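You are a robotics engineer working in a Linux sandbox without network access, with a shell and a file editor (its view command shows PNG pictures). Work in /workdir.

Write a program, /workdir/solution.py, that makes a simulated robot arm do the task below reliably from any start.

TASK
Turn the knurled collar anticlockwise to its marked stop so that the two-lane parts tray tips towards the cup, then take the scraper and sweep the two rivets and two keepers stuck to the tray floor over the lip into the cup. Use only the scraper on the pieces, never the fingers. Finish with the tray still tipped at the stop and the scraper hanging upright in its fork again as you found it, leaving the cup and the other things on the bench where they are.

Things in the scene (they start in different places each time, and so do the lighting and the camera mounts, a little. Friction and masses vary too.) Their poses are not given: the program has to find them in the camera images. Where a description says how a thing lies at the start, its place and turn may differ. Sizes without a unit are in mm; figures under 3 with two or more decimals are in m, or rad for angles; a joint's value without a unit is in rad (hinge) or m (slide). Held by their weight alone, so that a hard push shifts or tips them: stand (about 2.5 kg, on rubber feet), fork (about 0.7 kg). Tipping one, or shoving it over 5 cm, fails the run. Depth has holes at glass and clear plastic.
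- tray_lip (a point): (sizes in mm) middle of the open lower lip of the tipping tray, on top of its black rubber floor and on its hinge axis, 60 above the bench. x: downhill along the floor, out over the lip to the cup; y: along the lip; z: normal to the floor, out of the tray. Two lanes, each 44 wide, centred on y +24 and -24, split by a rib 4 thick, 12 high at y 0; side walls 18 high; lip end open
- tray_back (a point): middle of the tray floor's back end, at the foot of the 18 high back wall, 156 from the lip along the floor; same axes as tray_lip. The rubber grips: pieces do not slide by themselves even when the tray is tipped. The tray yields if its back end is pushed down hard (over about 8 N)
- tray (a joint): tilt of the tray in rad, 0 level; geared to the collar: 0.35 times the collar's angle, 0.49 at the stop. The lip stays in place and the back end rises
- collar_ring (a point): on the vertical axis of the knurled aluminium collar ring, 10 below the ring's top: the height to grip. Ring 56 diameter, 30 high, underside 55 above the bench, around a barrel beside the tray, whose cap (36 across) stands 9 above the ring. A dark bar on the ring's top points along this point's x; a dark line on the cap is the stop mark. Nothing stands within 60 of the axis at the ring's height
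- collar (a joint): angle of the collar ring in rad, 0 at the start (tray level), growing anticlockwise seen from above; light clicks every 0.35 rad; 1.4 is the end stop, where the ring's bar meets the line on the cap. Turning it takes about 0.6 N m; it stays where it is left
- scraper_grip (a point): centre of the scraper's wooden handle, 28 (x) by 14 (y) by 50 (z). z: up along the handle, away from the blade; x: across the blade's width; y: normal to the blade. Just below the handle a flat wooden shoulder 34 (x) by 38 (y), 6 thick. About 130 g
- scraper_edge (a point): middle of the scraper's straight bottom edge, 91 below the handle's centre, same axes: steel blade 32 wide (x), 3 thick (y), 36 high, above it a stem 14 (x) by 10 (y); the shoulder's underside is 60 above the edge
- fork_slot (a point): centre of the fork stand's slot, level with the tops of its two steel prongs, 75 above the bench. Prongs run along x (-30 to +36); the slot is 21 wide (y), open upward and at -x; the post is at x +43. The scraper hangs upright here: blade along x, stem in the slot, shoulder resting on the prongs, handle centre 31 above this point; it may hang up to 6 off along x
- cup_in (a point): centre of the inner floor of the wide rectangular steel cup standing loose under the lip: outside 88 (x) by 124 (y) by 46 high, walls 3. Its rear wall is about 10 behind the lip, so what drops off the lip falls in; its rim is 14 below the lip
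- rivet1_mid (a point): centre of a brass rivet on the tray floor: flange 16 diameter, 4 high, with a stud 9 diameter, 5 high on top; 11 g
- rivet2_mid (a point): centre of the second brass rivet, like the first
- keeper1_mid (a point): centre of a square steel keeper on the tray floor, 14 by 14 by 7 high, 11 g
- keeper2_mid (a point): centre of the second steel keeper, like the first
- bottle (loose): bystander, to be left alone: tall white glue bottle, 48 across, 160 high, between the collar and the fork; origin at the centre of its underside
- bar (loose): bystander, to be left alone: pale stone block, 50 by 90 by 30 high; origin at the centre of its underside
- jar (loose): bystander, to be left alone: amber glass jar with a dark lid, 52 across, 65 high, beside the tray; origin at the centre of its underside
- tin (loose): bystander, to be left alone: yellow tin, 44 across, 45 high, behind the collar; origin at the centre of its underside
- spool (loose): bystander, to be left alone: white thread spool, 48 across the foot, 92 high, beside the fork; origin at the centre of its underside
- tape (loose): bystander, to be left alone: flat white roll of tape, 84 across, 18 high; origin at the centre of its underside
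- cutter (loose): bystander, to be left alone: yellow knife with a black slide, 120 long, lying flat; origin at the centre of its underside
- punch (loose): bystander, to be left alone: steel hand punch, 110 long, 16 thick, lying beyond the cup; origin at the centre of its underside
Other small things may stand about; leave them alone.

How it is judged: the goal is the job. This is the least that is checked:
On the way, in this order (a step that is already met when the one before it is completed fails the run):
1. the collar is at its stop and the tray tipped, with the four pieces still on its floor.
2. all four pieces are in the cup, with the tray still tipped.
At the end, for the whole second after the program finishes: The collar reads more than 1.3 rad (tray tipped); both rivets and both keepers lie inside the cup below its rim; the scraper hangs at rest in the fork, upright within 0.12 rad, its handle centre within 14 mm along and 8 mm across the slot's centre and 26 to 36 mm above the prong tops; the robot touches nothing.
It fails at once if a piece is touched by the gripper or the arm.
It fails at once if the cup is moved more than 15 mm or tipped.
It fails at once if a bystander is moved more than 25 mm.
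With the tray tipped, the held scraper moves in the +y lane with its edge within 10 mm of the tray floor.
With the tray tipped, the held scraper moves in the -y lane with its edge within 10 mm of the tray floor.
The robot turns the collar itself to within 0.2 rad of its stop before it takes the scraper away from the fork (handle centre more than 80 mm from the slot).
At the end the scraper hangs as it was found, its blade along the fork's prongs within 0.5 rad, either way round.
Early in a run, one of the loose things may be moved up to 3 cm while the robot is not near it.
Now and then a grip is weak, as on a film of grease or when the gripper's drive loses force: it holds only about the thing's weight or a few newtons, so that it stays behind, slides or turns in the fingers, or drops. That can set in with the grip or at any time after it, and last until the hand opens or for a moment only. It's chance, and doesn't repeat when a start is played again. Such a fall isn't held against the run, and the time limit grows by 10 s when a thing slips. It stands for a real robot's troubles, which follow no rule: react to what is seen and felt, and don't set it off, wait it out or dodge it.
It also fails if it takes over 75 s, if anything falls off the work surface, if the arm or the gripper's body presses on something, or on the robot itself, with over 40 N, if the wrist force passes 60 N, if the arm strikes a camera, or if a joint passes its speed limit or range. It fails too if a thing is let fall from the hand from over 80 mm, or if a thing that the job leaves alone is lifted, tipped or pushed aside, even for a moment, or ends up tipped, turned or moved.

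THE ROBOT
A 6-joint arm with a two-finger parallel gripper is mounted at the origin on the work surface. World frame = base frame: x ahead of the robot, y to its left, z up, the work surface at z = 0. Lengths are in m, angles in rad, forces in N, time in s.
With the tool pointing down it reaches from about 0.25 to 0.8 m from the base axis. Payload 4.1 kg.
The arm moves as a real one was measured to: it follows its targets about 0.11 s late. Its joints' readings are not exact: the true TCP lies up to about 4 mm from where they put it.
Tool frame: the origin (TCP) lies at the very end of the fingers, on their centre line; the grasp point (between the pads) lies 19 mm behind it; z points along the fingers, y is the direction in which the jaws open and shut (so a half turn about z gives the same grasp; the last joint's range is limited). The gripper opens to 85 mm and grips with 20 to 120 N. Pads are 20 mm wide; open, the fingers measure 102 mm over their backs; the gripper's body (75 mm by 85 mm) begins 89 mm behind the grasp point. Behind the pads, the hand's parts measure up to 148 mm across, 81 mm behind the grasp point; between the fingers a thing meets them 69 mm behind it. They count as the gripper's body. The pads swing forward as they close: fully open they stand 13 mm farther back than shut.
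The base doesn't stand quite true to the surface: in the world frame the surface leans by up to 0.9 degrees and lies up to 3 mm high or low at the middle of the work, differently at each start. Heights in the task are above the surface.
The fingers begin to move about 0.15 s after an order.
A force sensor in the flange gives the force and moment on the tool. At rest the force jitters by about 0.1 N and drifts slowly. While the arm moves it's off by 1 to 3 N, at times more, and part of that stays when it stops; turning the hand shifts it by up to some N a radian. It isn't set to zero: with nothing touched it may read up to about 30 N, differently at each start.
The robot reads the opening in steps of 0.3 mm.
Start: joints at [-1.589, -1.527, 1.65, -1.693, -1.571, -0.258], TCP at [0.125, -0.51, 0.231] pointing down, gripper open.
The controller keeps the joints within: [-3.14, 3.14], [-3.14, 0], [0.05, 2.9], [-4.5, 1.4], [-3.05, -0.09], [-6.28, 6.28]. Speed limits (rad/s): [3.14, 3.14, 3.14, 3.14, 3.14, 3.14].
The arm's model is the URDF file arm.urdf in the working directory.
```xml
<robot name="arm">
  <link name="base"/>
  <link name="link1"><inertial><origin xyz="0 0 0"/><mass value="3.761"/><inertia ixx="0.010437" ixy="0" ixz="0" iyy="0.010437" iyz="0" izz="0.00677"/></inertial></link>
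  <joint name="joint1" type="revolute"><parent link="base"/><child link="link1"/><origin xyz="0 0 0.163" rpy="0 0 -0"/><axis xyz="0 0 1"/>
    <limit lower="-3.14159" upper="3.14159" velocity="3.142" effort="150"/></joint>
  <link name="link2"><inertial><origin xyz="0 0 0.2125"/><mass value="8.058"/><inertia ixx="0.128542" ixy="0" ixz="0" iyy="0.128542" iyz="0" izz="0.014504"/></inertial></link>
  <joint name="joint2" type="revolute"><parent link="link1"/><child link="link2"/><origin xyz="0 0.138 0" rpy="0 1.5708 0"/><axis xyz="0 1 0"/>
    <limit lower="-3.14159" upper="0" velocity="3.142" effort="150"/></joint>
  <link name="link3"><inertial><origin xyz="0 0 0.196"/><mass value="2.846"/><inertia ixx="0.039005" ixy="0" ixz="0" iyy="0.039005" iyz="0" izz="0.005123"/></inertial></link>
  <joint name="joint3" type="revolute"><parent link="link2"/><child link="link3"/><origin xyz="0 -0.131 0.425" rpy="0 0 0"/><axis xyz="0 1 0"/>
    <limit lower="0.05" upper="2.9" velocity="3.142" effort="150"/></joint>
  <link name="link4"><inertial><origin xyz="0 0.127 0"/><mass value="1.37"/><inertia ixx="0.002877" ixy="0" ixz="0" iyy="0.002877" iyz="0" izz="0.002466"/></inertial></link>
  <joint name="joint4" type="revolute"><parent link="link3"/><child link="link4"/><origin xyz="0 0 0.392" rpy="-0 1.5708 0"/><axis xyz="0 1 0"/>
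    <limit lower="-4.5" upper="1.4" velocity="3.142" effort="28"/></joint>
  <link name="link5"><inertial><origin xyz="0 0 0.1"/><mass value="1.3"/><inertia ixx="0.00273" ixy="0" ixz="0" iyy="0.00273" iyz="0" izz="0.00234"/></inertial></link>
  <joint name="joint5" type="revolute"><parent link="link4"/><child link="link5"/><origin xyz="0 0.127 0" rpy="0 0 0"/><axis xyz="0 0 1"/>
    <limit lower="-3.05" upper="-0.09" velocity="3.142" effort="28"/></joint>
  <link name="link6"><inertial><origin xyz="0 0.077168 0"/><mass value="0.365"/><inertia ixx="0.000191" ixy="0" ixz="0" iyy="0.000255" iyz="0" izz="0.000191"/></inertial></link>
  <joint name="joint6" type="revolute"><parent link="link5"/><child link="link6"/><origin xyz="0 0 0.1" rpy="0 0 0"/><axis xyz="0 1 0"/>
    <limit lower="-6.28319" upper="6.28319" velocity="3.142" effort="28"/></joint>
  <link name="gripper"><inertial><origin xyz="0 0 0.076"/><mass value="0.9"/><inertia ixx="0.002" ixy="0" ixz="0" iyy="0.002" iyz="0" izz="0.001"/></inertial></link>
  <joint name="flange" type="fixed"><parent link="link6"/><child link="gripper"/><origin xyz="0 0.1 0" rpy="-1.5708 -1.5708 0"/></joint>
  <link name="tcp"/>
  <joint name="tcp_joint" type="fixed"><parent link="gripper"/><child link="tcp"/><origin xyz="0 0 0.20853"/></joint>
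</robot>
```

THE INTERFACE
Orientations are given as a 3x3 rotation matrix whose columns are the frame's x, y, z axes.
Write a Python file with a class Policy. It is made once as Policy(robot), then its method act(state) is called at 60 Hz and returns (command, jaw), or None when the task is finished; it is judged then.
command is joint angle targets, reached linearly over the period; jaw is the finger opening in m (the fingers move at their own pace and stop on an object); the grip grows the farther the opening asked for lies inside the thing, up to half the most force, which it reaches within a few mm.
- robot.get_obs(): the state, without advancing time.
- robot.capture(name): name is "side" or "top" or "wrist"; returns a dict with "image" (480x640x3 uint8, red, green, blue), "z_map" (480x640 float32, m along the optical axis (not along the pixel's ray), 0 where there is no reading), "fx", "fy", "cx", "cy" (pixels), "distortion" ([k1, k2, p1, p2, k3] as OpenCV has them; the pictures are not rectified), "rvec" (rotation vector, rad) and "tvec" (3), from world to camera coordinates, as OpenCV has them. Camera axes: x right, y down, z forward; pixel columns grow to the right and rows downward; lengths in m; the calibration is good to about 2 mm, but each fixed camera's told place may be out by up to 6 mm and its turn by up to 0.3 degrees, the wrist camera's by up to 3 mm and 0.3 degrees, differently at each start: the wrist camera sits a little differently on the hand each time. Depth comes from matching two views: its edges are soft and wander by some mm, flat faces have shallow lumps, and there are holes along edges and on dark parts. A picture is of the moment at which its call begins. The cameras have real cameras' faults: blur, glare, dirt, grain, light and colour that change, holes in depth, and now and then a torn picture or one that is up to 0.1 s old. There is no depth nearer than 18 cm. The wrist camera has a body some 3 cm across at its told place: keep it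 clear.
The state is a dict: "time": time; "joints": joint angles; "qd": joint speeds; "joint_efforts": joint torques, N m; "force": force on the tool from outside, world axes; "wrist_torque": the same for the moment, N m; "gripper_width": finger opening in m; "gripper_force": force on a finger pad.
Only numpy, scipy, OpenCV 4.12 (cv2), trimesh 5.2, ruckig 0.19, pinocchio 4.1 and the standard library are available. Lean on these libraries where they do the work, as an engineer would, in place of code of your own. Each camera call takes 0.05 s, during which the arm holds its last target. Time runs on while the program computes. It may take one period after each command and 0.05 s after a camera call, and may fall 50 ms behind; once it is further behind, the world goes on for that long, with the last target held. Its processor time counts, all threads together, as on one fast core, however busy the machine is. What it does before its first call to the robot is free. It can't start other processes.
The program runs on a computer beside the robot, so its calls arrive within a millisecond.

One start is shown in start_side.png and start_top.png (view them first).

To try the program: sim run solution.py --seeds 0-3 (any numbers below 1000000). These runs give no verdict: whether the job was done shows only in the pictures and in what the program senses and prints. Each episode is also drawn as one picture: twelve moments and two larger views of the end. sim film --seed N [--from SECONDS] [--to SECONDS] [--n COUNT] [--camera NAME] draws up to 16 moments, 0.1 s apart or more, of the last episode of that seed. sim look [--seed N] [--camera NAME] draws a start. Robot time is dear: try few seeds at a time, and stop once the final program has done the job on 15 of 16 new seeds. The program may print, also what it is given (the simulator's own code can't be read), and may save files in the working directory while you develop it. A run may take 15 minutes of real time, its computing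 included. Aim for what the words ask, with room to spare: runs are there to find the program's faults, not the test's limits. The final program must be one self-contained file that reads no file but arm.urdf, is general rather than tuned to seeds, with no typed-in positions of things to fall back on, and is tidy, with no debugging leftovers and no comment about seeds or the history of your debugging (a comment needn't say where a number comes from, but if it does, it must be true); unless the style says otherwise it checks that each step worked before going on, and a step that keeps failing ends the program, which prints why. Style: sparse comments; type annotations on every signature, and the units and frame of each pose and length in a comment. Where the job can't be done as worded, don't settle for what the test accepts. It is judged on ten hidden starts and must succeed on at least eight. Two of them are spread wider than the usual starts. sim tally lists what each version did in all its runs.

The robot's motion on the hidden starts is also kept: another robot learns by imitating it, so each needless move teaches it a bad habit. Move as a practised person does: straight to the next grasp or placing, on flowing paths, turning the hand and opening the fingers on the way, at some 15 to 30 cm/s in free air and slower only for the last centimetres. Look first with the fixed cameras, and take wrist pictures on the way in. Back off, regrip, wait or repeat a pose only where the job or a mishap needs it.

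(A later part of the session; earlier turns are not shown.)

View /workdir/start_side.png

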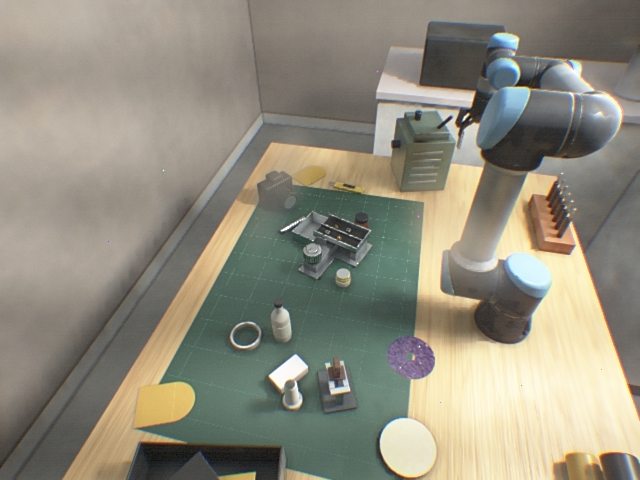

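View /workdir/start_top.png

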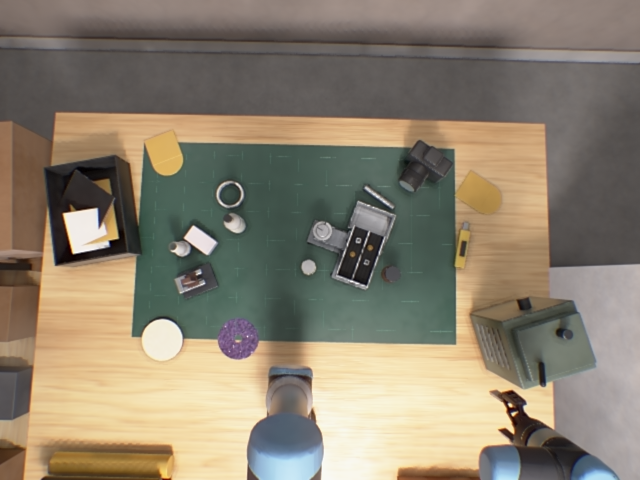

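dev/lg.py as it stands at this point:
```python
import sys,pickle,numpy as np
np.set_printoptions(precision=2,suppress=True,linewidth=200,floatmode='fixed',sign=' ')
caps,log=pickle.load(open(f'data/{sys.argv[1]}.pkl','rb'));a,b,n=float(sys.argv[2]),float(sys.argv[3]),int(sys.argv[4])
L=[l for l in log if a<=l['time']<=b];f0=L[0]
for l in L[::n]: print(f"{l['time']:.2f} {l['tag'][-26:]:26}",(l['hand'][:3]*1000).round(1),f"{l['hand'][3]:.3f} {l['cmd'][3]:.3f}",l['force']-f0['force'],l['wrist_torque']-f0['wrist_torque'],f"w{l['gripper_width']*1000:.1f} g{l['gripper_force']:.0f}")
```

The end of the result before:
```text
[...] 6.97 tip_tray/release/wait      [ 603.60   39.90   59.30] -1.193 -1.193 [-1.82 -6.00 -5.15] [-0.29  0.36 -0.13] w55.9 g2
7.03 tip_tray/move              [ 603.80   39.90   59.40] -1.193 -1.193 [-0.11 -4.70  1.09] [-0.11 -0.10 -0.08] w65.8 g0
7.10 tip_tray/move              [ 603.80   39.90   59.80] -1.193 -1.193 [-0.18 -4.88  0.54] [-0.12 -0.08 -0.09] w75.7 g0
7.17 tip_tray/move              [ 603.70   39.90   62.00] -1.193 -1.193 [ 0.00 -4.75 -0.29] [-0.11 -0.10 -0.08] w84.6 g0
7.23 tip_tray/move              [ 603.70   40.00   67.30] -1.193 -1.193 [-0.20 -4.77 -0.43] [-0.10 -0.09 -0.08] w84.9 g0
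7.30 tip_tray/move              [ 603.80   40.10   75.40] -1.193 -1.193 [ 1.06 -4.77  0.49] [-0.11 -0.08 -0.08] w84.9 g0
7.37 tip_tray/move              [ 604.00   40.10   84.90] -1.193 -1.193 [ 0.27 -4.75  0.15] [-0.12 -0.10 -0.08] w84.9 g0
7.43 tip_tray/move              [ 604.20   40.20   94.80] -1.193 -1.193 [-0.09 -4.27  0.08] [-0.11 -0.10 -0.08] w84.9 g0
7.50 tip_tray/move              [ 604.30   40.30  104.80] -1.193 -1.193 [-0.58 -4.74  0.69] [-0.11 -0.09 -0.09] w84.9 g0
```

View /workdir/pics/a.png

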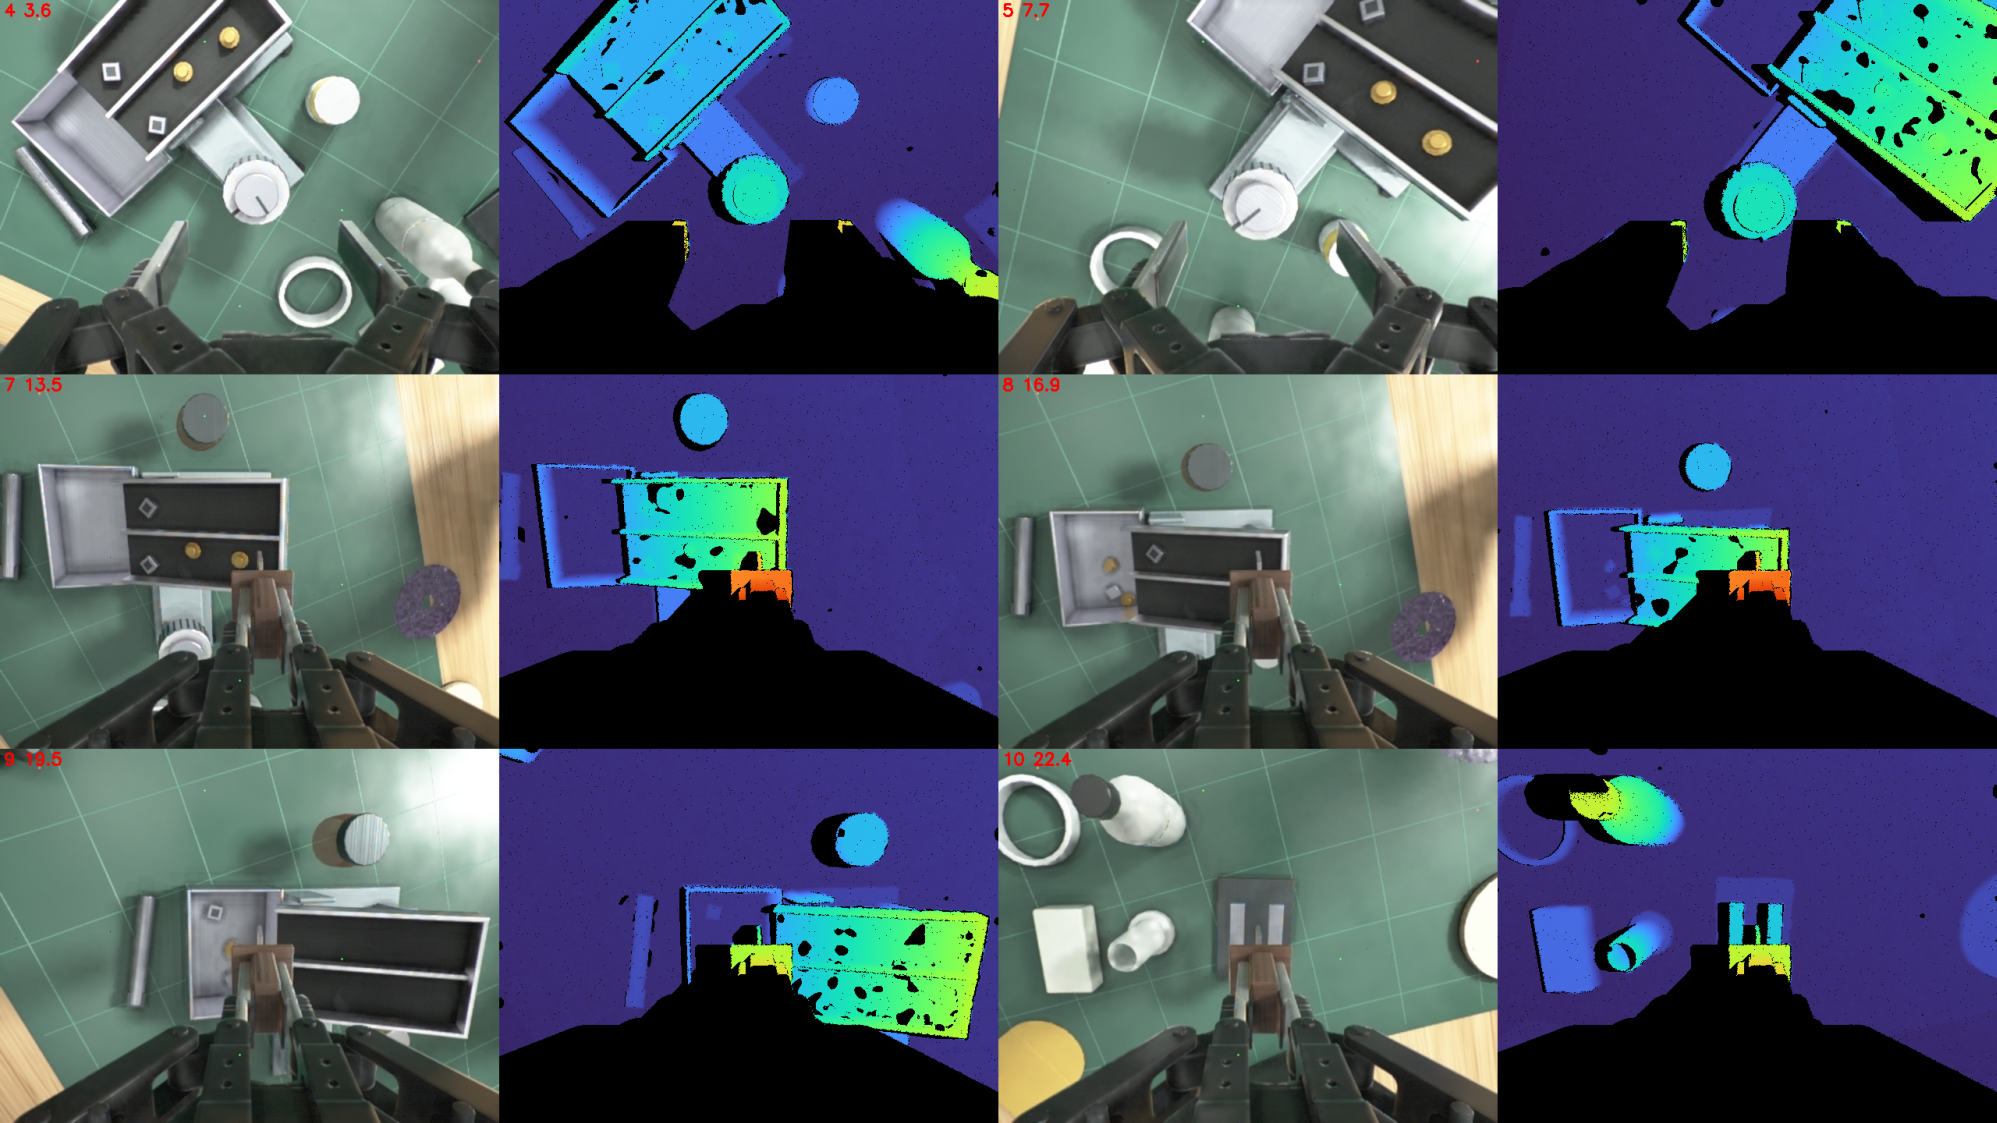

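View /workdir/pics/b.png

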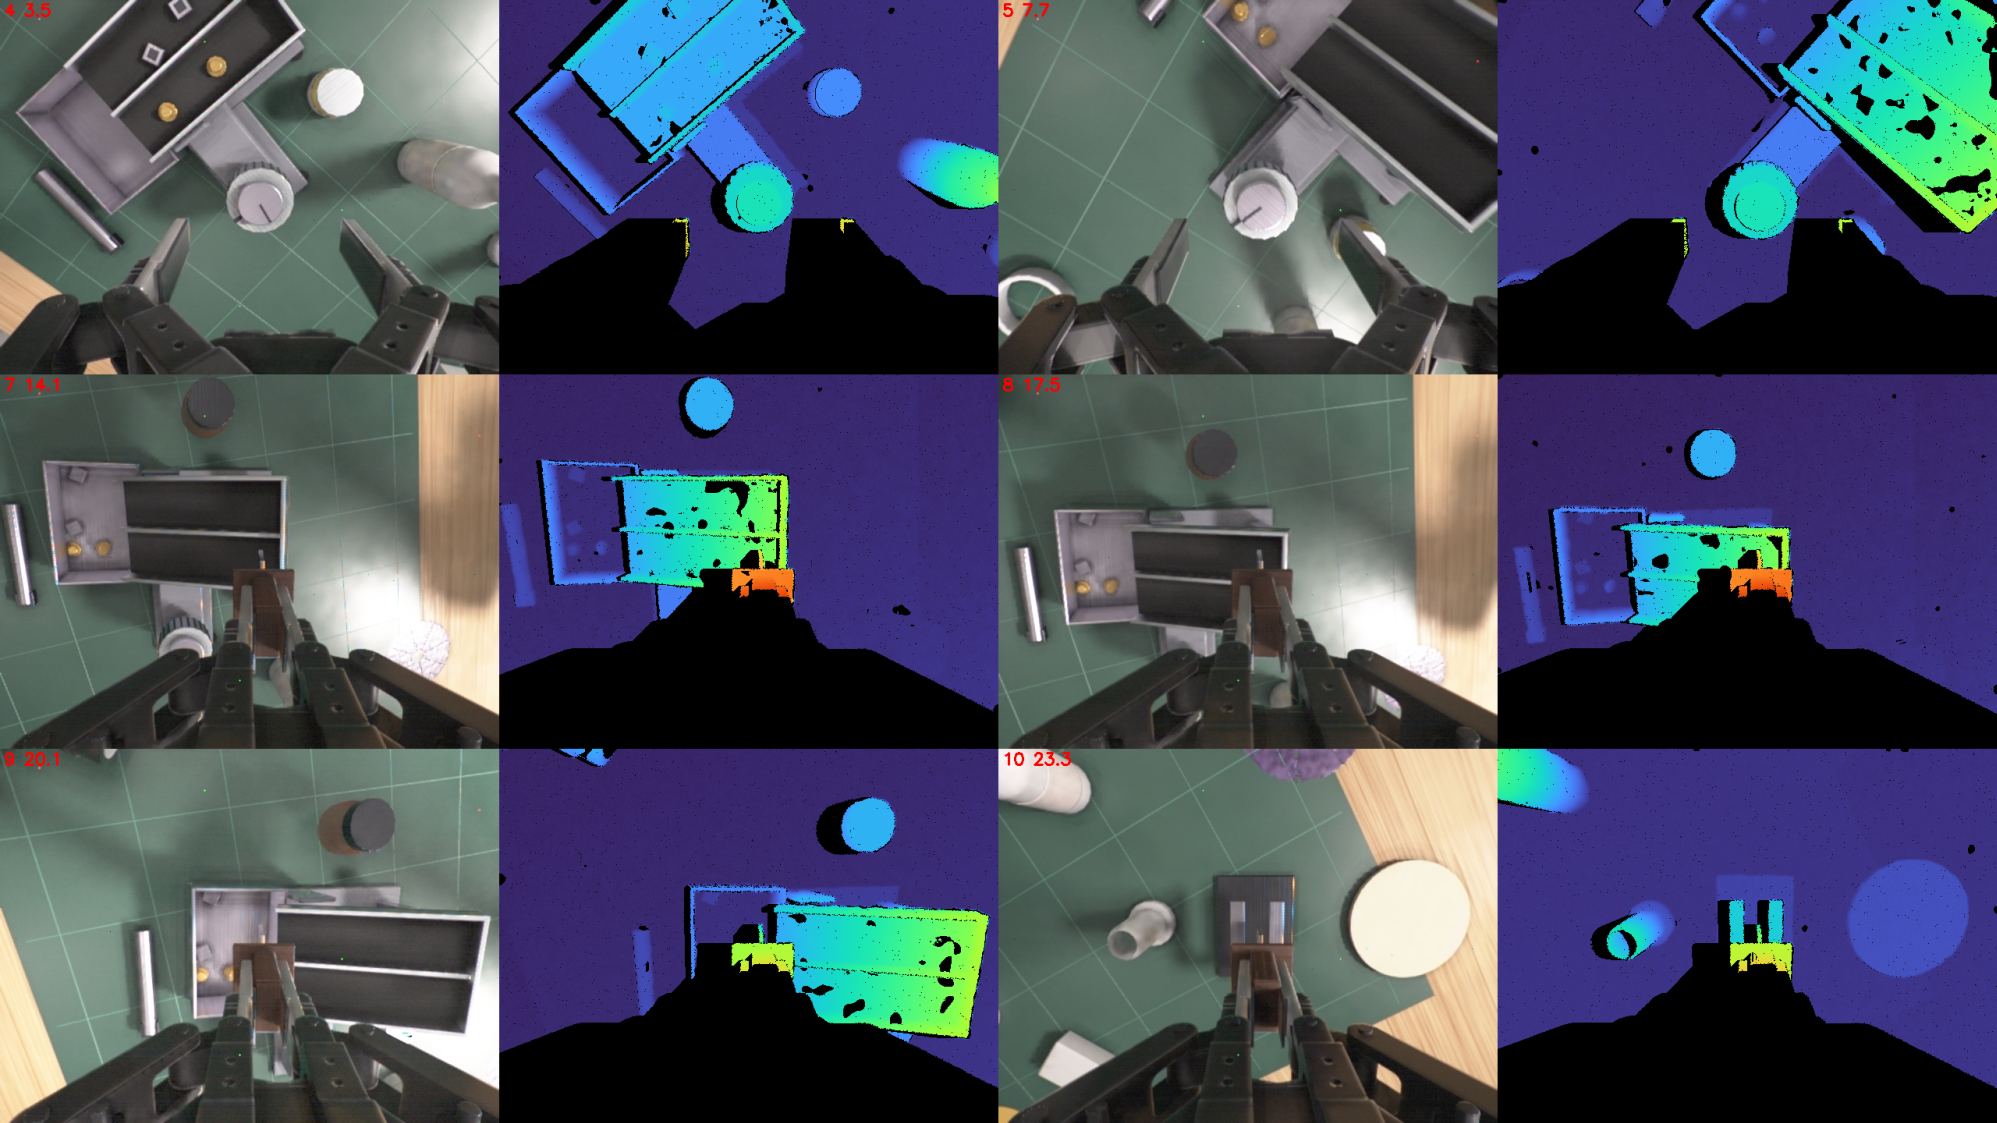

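View /workdir/pics/part_0_0.png

```bash
cd /workdir; python dev/lg.py r15038 4.7 7.2 2; python dev/lg.py r61447 6.0 6.7 1
```

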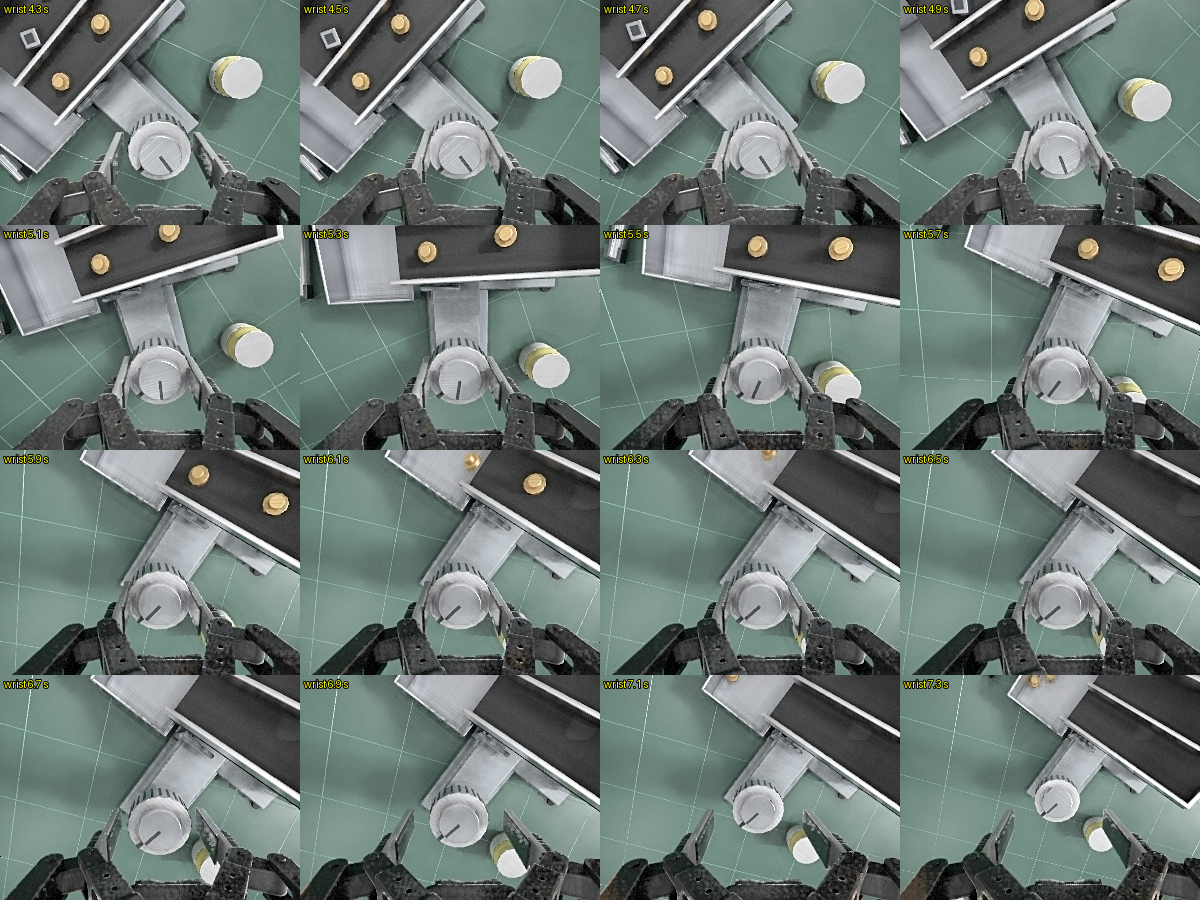

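```text
4.71 tip_tray/grip/wait         [ 598.60    4.80   58.10] -2.412 -2.412 [ 0.00  0.00  0.00] [ 0.00  0.00  0.00] w54.2 g25
4.74 tip_tray/grip/wait         [ 598.90    4.70   58.70] -2.412 -2.412 [-5.25  1.07 -6.06] [ 0.17  1.43 -0.01] w52.5 g61
4.78 tip_tray/turn_collar/move  [ 598.80    4.70   58.80] -2.412 -2.412 [-3.23  0.57 -7.24] [ 0.11  0.73 -0.01] w52.5 g61
4.81 tip_tray/turn_collar/move  [ 598.80    4.70   58.80] -2.412 -2.406 [-2.98  0.68 -7.54] [ 0.13  0.72 -0.02] w52.5 g61
4.84 tip_tray/turn_collar/move  [ 598.80    4.70   58.80] -2.412 -2.394 [-3.08  0.84 -7.37] [ 0.15  0.72 -0.08] w52.5 g61
4.88 tip_tray/turn_collar/move  [ 598.80    4.70   58.80] -2.410 -2.376 [-3.35  0.67 -7.65] [ 0.18  0.73 -0.40] w52.5 g61
4.91 tip_tray/turn_collar/move  [ 598.80    4.70   58.80] -2.404 -2.352 [-3.16  0.99 -8.05] [ 0.17  0.71 -0.51] w52.5 g61
4.94 tip_tray/turn_collar/move  [ 598.80    4.70   58.80] -2.394 -2.323 [-3.27  1.07 -7.67] [ 0.14  0.70 -0.55] w52.5 g61
4.97 tip_tray/turn_collar/move  [ 598.80    4.70   58.80] -2.379 -2.287 [-3.70  1.04 -7.97] [ 0.10  0.72 -0.62] w52.5 g61
5.01 tip_tray/turn_collar/move  [ 598.80    4.70   58.80] -2.358 -2.249 [-3.18  0.88 -7.75] [ 0.10  0.65 -0.65] w52.5 g61
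5.04 tip_tray/turn_collar/move  [ 598.80    4.70   58.80] -2.332 -2.209 [-2.20  1.52 -8.31] [ 0.09  0.60 -0.63] w52.5 g61
5.08 tip_tray/turn_collar/move  [ 598.80    4.70   58.80] -2.301 -2.169 [-2.79  1.74 -8.19] [ 0.01  0.53 -0.62] w52.5 g61
5.11 tip_tray/turn_collar/move  [ 598.80    4.60   58.80] -2.266 -2.129 [-2.02  1.35 -8.21] [-0.01  0.45 -0.58] w52.5 g61
5.14 tip_tray/turn_collar/move  [ 598.90    4.60   58.80] -2.229 -2.089 [-1.46  0.70 -7.88] [-0.05  0.35 -0.57] w52.5 g61
5.17 tip_tray/turn_collar/move  [ 598.90    4.60   58.80] -2.191 -2.049 [-1.45  0.14 -8.12] [-0.10  0.27 -0.55] w52.5 g61
5.21 tip_tray/turn_collar/move  [ 598.90    4.60   58.80] -2.152 -2.009 [-1.55 -0.12 -8.24] [-0.11  0.18 -0.52] w52.5 g61
5.24 tip_tray/turn_collar/move  [ 598.90    4.60   58.80] -2.112 -1.969 [-1.55 -0.01 -8.91] [-0.17  0.05 -0.52] w52.5 g61
5.28 tip_tray/turn_collar/move  [ 599.00    4.60   58.80] -2.073 -1.929 [-0.72 -0.19 -9.61] [-0.25 -0.05 -0.62] w52.5 g61
5.31 tip_tray/turn_collar/move  [ 599.00    4.50   58.80] -2.033 -1.889 [-0.32 -0.71 -9.75] [-0.33 -0.05 -0.76] w52.5 g61
5.34 tip_tray/turn_collar/move  [ 599.00    4.50   58.80] -1.993 -1.849 [ -0.63   0.78 -10.58] [-0.28 -0.18 -0.74] w52.5 g61
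5.38 tip_tray/turn_collar/move  [ 599.00    4.50   58.80] -1.953 -1.809 [ -0.95   0.39 -10.29] [-0.31 -0.29 -0.70] w52.5 g61
5.41 tip_tray/turn_collar/move  [ 599.10    4.50   58.80] -1.913 -1.769 [  0.27   0.46 -10.56] [-0.31 -0.41 -0.64] w52.5 g61
5.44 tip_tray/turn_collar/move  [ 599.10    4.50   58.80] -1.873 -1.729 [ -0.17  -0.01 -11.40] [-0.35 -0.52 -0.61] w52.5 g61
5.47 tip_tray/turn_collar/move  [ 599.10    4.50   58.80] -1.833 -1.689 [  0.68  -0.13 -11.58] [-0.39 -0.64 -0.59] w52.5 g61
5.51 tip_tray/turn_collar/move  [ 599.10    4.50   58.80] -1.793 -1.649 [  0.35  -0.18 -10.87] [-0.39 -0.75 -0.54] w52.5 g61
5.54 tip_tray/turn_collar/move  [ 599.20    4.50   58.80] -1.753 -1.609 [  1.40  -0.01 -11.79] [-0.40 -0.89 -0.51] w52.5 g61
5.58 tip_tray/turn_collar/move  [ 599.20    4.50   58.80] -1.713 -1.569 [  2.30  -0.47 -12.00] [-0.48 -0.98 -0.63] w52.5 g62
5.61 tip_tray/turn_collar/move  [ 599.20    4.40   58.80] -1.674 -1.529 [  1.53  -0.38 -12.18] [-0.51 -1.01 -0.75] w52.5 g62
5.64 tip_tray/turn_collar/move  [ 599.30    4.40   58.80] -1.634 -1.489 [  1.20  -0.10 -12.19] [-0.43 -1.21 -0.68] w52.5 g62
5.67 tip_tray/turn_collar/move  [ 599.30    4.40   58.80] -1.594 -1.449 [  2.03  -0.99 -12.85] [-0.47 -1.34 -0.64] w52.5 g62
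5.71 tip_tray/turn_collar/move  [ 599.30    4.40   58.80] -1.554 -1.409 [  2.43  -0.50 -11.74] [-0.51 -1.48 -0.59] w52.5 g62
5.74 tip_tray/turn_collar/move  [ 599.40    4.40   58.80] -1.514 -1.369 [  2.61   0.37 -12.96] [-0.49 -1.59 -0.52] w52.5 g62
5.78 tip_tray/turn_collar/move  [ 599.40    4.40   58.80] -1.473 -1.329 [  2.94   0.01 -12.64] [-0.50 -1.71 -0.46] w52.5 g62
5.81 tip_tray/turn_collar/move  [ 599.40    4.40   58.80] -1.433 -1.289 [  3.09  -0.91 -12.46] [-0.51 -1.84 -0.43] w52.5 g62
5.84 tip_tray/turn_collar/move  [ 599.40    4.50   58.90] -1.393 -1.249 [  3.78  -0.57 -13.68] [-0.56 -1.99 -0.40] w52.5 g62
5.88 tip_tray/turn_collar/move  [ 599.50    4.40   58.80] -1.353 -1.209 [  3.31  -1.20 -13.19] [-0.55 -2.02 -0.51] w52.5 g62
5.91 tip_tray/turn_collar/move  [ 599.50    4.40   58.90] -1.314 -1.170 [  3.20  -0.36 -13.20] [-0.49 -2.10 -0.59] w52.5 g62
5.94 tip_tray/turn_collar/move  [ 599.50    4.40   58.90] -1.274 -1.135 [  3.37  -0.06 -14.47] [-0.45 -2.25 -0.50] w52.5 g62
5.97 tip_tray/turn_collar/move  [ 599.60    4.50   58.90] -1.234 -1.106 [  4.34  -0.42 -14.21] [-0.42 -2.38 -0.44] w52.2 g62
6.01 tip_tray/turn_collar/move  [ 599.60    4.50   58.90] -1.196 -1.082 [  4.61  -0.63 -14.81] [-0.38 -2.46 -0.36] w52.2 g62
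6.04 tip_tray/turn_collar/move  [ 599.60    4.50   58.90] -1.161 -1.065 [  5.75  -0.84 -15.08] [-0.37 -2.57 -0.32] w52.2 g62
6.08 tip_tray/turn_collar/move  [ 599.60    4.50   58.90] -1.131 -1.053 [  5.12  -0.70 -14.54] [-0.36 -2.64 -0.27] w52.2 g62
6.11 tip_tray/turn_collar/move  [ 599.70    4.50   58.90] -1.105 -1.047 [  5.06  -0.10 -15.52] [-0.33 -2.70 -0.22] w52.2 g62
6.14 tip_tray/turn_collar/move  [ 599.70    4.50   58.90] -1.085 -1.042 [  5.26   0.19 -15.34] [-0.33 -2.75 -0.18] w52.2 g62
6.17 tip_tray/turn_collar/move  [ 599.70    4.60   58.90] -1.070 -1.037 [  5.46  -0.57 -15.32] [-0.32 -2.78 -0.14] w52.2 g62
6.21 tip_tray/turn_collar/move  [ 599.70    4.60   58.90] -1.058 -1.032 [  5.26  -0.30 -15.45] [-0.32 -2.80 -0.13] w52.2 g62
6.24 tip_tray/turn_collar/move  [ 599.70    4.60   58.90] -1.050 -1.027 [  5.44  -0.21 -15.96] [-0.34 -2.87 -0.11] w52.2 g62
6.28 tip_tray/turn_collar/move  [ 599.70    4.60   58.90] -1.043 -1.022 [  5.53   0.09 -15.90] [-0.33 -2.87 -0.11] w52.2 g62
6.31 tip_tray/turn_collar/move  [ 599.70    4.60   58.90] -1.037 -1.017 [  5.60  -0.11 -15.92] [-0.34 -2.86 -0.12] w52.2 g62
6.34 tip_tray/turn_collar/move  [ 599.70    4.60   58.90] -1.031 -1.012 [  5.79  -0.28 -15.60] [-0.31 -2.88 -0.14] w52.2 g62
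6.38 tip_tray/turn_collar/move  [ 599.70    4.60   58.90] -1.026 -1.007 [  5.76  -0.02 -15.66] [-0.33 -2.90 -0.15] w52.2 g62
6.41 tip_tray/turn_collar/move  [ 599.70    4.60   58.90] -1.021 -1.002 [  5.87  -0.19 -15.63] [-0.31 -2.90 -0.14] w52.2 g62
6.44 tip_tray/turn_collar/move  [ 599.70    4.60   58.90] -1.015 -0.997 [  6.09   0.09 -15.82] [-0.31 -2.93 -0.17] w52.2 g62
6.47 tip_tray/turn_collar/move  [ 599.70    4.60   58.90] -1.010 -0.992 [  5.91  -0.07 -15.85] [-0.31 -2.94 -0.18] w52.2 g62
6.51 tip_tray/turn_collar/move  [ 599.70    4.60   58.90] -1.005 -0.987 [  4.70   0.29 -14.67] [-0.14 -2.46 -0.32] w52.2 g62
6.54 tip_tray/turn_collar/move  [ 599.60    4.60   58.80] -1.000 -0.982 [  3.66   0.86 -13.93] [-0.02 -2.16 -0.52] w52.2 g62
6.58 tip_tray/turn_collar/move  [ 599.50    4.70   58.80] -0.996 -0.977 [  2.24   1.11 -12.67] [ 0.11 -1.77 -0.68] w52.2 g62
6.61 tip_tray/turn_collar/move  [ 599.40    4.70   58.80] -0.991 -0.972 [  0.81   1.74 -12.43] [ 0.26 -1.39 -0.83] w52.2 g62
6.64 tip_tray/turn_collar/move  [ 599.30    4.80   58.80] -0.986 -0.967 [  0.05   1.77 -11.85] [ 0.25 -1.16 -0.57] w52.2 g62
6.67 tip_tray/turn_collar/move  [ 599.30    4.80   58.80] -0.981 -0.963 [  0.75   1.53 -11.63] [ 0.25 -1.26 -0.72] w52.2 g62
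6.71 tip_tray/turn_collar/move  [ 599.30    4.80   58.80] -0.976 -0.962 [  0.23   1.70 -11.84] [ 0.29 -1.18 -0.65] w52.2 g62
6.74 tip_tray/release/wait      [ 599.30    4.80   58.80] -0.971 -0.973 [ -0.08   1.49 -11.61] [ 0.28 -1.17 -0.76] w52.2 g62
6.78 tip_tray/release/wait      [ 599.30    4.80   58.80] -0.969 -0.973 [ -0.51   1.90 -13.50] [ 0.33 -1.01 -0.99] w52.2 g62
6.81 tip_tray/release/wait      [ 599.30    4.80   58.90] -0.970 -0.973 [ -1.23   1.65 -15.87] [ 0.17 -0.76 -0.14] w52.2 g62
6.84 tip_tray/release/wait      [ 599.40    4.80   58.90] -0.971 -0.973 [ -1.53   1.37 -16.83] [ 0.22 -0.63 -0.02] w52.2 g62
6.88 tip_tray/release/wait      [ 599.40    4.80   58.90] -0.972 -0.973 [ -1.66   1.68 -16.99] [ 0.17 -0.58  0.04] w52.2 g62
6.91 tip_tray/release/wait      [ 599.10    4.90   58.60] -0.973 -0.973 [ -2.71   1.42 -26.28] [ 0.09 -0.45  0.30] w55.9 g3
6.94 tip_tray/move              [ 599.00    4.80   58.50] -0.973 -0.973 [ -2.00   1.41 -18.86] [ 0.04 -0.52  0.31] w60.7 g0
6.97 tip_tray/move              [ 599.20    4.80   58.60] -0.973 -0.973 [ -2.06   1.40 -18.62] [ 0.03 -0.49  0.32] w65.8 g0
7.01 tip_tray/move              [ 599.20    4.80   58.80] -0.973 -0.973 [ -2.15   1.43 -18.92] [ 0.04 -0.49  0.33] w70.6 g0
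7.04 tip_tray/move              [ 599.20    4.80   59.10] -0.973 -0.973 [ -2.04   1.45 -19.28] [ 0.03 -0.48  0.32] w75.7 g0
7.08 tip_tray/move              [ 599.10    4.80   59.90] -0.973 -0.973 [ -2.58   1.20 -19.69] [ 0.03 -0.48  0.32] w80.8 g0
7.11 tip_tray/move              [ 599.10    4.80   61.30] -0.973 -0.973 [ -2.54   1.19 -20.04] [ 0.03 -0.49  0.31] w84.6 g0
7.14 tip_tray/move              [ 599.10    4.80   63.50] -0.973 -0.973 [ -2.58   1.09 -20.40] [ 0.01 -0.49  0.32] w84.9 g0
7.17 tip_tray/move              [ 599.00    4.80   66.60] -0.973 -0.973 [ -3.19   1.61 -19.70] [-0.00 -0.47  0.32] w84.9 g0
6.00 tip_tray/turn_collar/move  [ 553.10 -142.20   58.50] -1.336 -1.317 [ 0.00  0.00  0.00] [ 0.00  0.00  0.00] w52.5 g61
6.02 tip_tray/turn_collar/move  [ 553.10 -142.20   58.50] -1.334 -1.314 [-0.45  0.06 -0.36] [-0.01 -0.00  0.02] w52.5 g61
6.03 tip_tray/turn_collar/move  [ 553.10 -142.20   58.50] -1.331 -1.312 [-0.29 -0.13 -0.43] [-0.01  0.01  0.01] w52.5 g61
6.05 tip_tray/turn_collar/move  [ 553.10 -142.20   58.50] -1.328 -1.309 [-0.54 -0.26 -0.31] [-0.01  0.00  0.01] w52.5 g61
6.07 tip_tray/turn_collar/move  [ 553.10 -142.20   58.50] -1.325 -1.307 [-0.43  0.07 -0.15] [-0.01 -0.01 -0.00] w52.5 g61
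6.08 tip_tray/turn_collar/move  [ 553.10 -142.20   58.50] -1.323 -1.304 [-0.47  0.21 -0.67] [-0.01  0.00 -0.02] w52.5 g61
6.10 tip_tray/turn_collar/move  [ 553.10 -142.20   58.50] -1.320 -1.302 [-0.43  0.26 -0.35] [-0.01  0.01 -0.03] w52.5 g61
6.12 tip_tray/turn_collar/move  [ 553.10 -142.20   58.50] -1.318 -1.299 [-0.62 -0.01 -0.59] [-0.01  0.01 -0.04] w52.5 g61
6.13 tip_tray/turn_collar/move  [ 553.10 -142.20   58.50] -1.315 -1.297 [-0.78 -0.25 -0.55] [-0.02 -0.00 -0.05] w52.5 g61
6.15 tip_tray/turn_collar/move  [ 553.10 -142.20   58.50] -1.313 -1.294 [-0.45 -0.15 -0.48] [-0.01  0.00 -0.06] w52.5 g61
6.17 tip_tray/turn_collar/move  [ 553.10 -142.20   58.50] -1.310 -1.292 [-0.33 -1.15 -1.43] [-0.34 -0.17 -0.03] w52.5 g61
6.18 tip_tray/turn_collar/move  [ 553.10 -142.20   58.50] -1.308 -1.289 [ 0.17 -0.98 -1.86] [-0.33 -0.27 -0.04] w52.5 g61
6.20 tip_tray/turn_collar/move  [ 553.10 -142.30   58.50] -1.305 -1.287 [ 0.08 -0.51 -1.30] [-0.22 -0.19 -0.14] w52.5 g61
6.22 tip_tray/turn_collar/move  [ 553.10 -142.30   58.50] -1.303 -1.284 [ 0.05 -1.16 -1.66] [-0.27 -0.24 -0.17] w52.5 g61
6.23 tip_tray/turn_collar/move  [ 553.10 -142.30   58.50] -1.300 -1.282 [ 0.05 -0.98 -1.99] [-0.29 -0.28 -0.22] w52.5 g61
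6.25 tip_tray/turn_collar/move  [ 553.10 -142.30   58.50] -1.298 -1.279 [ 0.18 -0.90 -2.34] [-0.31 -0.32 -0.26] w52.5 g61
6.27 tip_tray/turn_collar/move  [ 553.10 -142.30   58.40] -1.295 -1.277 [ 0.30 -1.19 -2.66] [-0.32 -0.37 -0.26] w52.5 g61
6.28 tip_tray/turn_collar/move  [ 553.10 -142.30   58.40] -1.293 -1.274 [ 0.25 -1.06 -3.24] [-0.39 -0.43 -0.17] w52.5 g61
6.30 tip_tray/turn_collar/move  [ 553.10 -142.30   58.40] -1.290 -1.272 [ 0.45 -1.14 -3.43] [-0.34 -0.41 -0.23] w52.5 g61
6.32 tip_tray/turn_collar/move  [ 553.10 -142.30   58.40] -1.288 -1.269 [ 0.83 -1.39 -3.71] [-0.43 -0.47 -0.09] w52.5 g61
6.33 tip_tray/turn_collar/move  [ 553.10 -142.30   58.40] -1.285 -1.267 [ 0.89 -1.32 -3.57] [-0.44 -0.52 -0.17] w52.5 g61
6.35 tip_tray/turn_collar/move  [ 553.10 -142.30   58.40] -1.283 -1.264 [ 0.77 -0.92 -3.05] [-0.38 -0.47 -0.39] w52.5 g61
6.37 tip_tray/turn_collar/move  [ 553.10 -142.30   58.40] -1.280 -1.263 [ 0.82 -1.25 -3.73] [-0.42 -0.50 -0.32] w52.5 g61
6.38 tip_tray/turn_collar/move  [ 553.10 -142.30   58.40] -1.278 -1.262 [ 0.90 -1.03 -3.47] [-0.37 -0.49 -0.50] w52.5 g61
6.40 tip_tray/turn_collar/move  [ 553.10 -142.30   58.40] -1.275 -1.262 [ 0.75 -1.01 -3.50] [-0.35 -0.47 -0.63] w52.5 g61
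6.42 tip_tray/release/wait      [ 553.10 -142.30   58.40] -1.273 -1.273 [ 0.54 -0.75 -3.53] [-0.33 -0.47 -0.72] w52.5 g61
6.43 tip_tray/release/wait      [ 553.10 -142.30   58.40] -1.271 -1.273 [ 0.70 -1.10 -3.79] [-0.38 -0.53 -0.45] w52.5 g61
6.45 tip_tray/release/wait      [ 553.10 -142.30   58.40] -1.269 -1.273 [ 0.89 -1.02 -4.07] [-0.42 -0.54 -0.33] w52.5 g61
6.47 tip_tray/release/wait      [ 553.10 -142.30   58.40] -1.269 -1.273 [ 0.73 -1.43 -5.49] [-0.50 -0.56 -0.09] w52.5 g62
6.48 tip_tray/release/wait      [ 553.10 -142.30   58.40] -1.269 -1.273 [ 0.98 -1.52 -6.82] [-0.55 -0.59 -0.00] w52.5 g62
6.50 tip_tray/release/wait      [ 553.10 -142.30   58.40] -1.270 -1.273 [ 1.26 -1.69 -8.08] [-0.63 -0.65  0.06] w52.5 g62
6.52 tip_tray/release/wait      [ 553.10 -142.30   58.50] -1.271 -1.273 [ 1.33 -2.00 -8.72] [-0.63 -0.70  0.11] w52.5 g62
6.53 tip_tray/release/wait      [ 553.10 -142.30   58.50] -1.271 -1.273 [ 1.44 -2.12 -8.85] [-0.65 -0.70  0.13] w52.5 g62
6.55 tip_tray/release/wait      [ 553.10 -142.30   58.50] -1.272 -1.273 [ 1.46 -2.14 -9.25] [-0.68 -0.72  0.15] w52.5 g62
6.57 tip_tray/release/wait      [ 553.10 -142.30   58.50] -1.272 -1.273 [ 1.43 -2.29 -9.53] [-0.69 -0.72  0.17] w52.5 g62
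6.58 tip_tray/release/wait      [ 553.10 -142.20   58.40] -1.272 -1.273 [  4.09  -4.08 -22.86] [-1.25 -1.59  0.21] w53.9 g34
6.60 tip_tray/release/wait      [ 552.90 -142.10   58.10] -1.273 -1.273 [ -0.06  -3.07 -16.60] [-0.91 -0.54  0.37] w55.9 g1
6.62 tip_tray/release/wait      [ 552.80 -142.10   58.00] -1.273 -1.273 [  1.92  -2.77 -11.23] [-0.95 -0.88  0.37] w58.3 g0
6.63 tip_tray/move              [ 552.90 -142.20   58.10] -1.273 -1.273 [  2.07  -2.82 -11.18] [-0.95 -0.91  0.37] w61.0 g0
6.65 tip_tray/move              [ 553.00 -142.20   58.20] -1.273 -1.273 [  2.15  -3.07 -11.33] [-0.95 -0.88  0.37] w63.4 g0
6.67 tip_tray/move              [ 553.00 -142.30   58.20] -1.273 -1.273 [  2.22  -3.04 -11.24] [-0.95 -0.89  0.37] w65.8 g0
6.68 tip_tray/move              [ 553.10 -142.30   58.30] -1.273 -1.273 [  2.39  -2.95 -11.25] [-0.94 -0.89  0.38] w68.5 g0
6.70 tip_tray/move              [ 553.10 -142.30   58.40] -1.273 -1.273 [  2.23  -2.81 -11.41] [-0.94 -0.89  0.36] w70.9 g0
```

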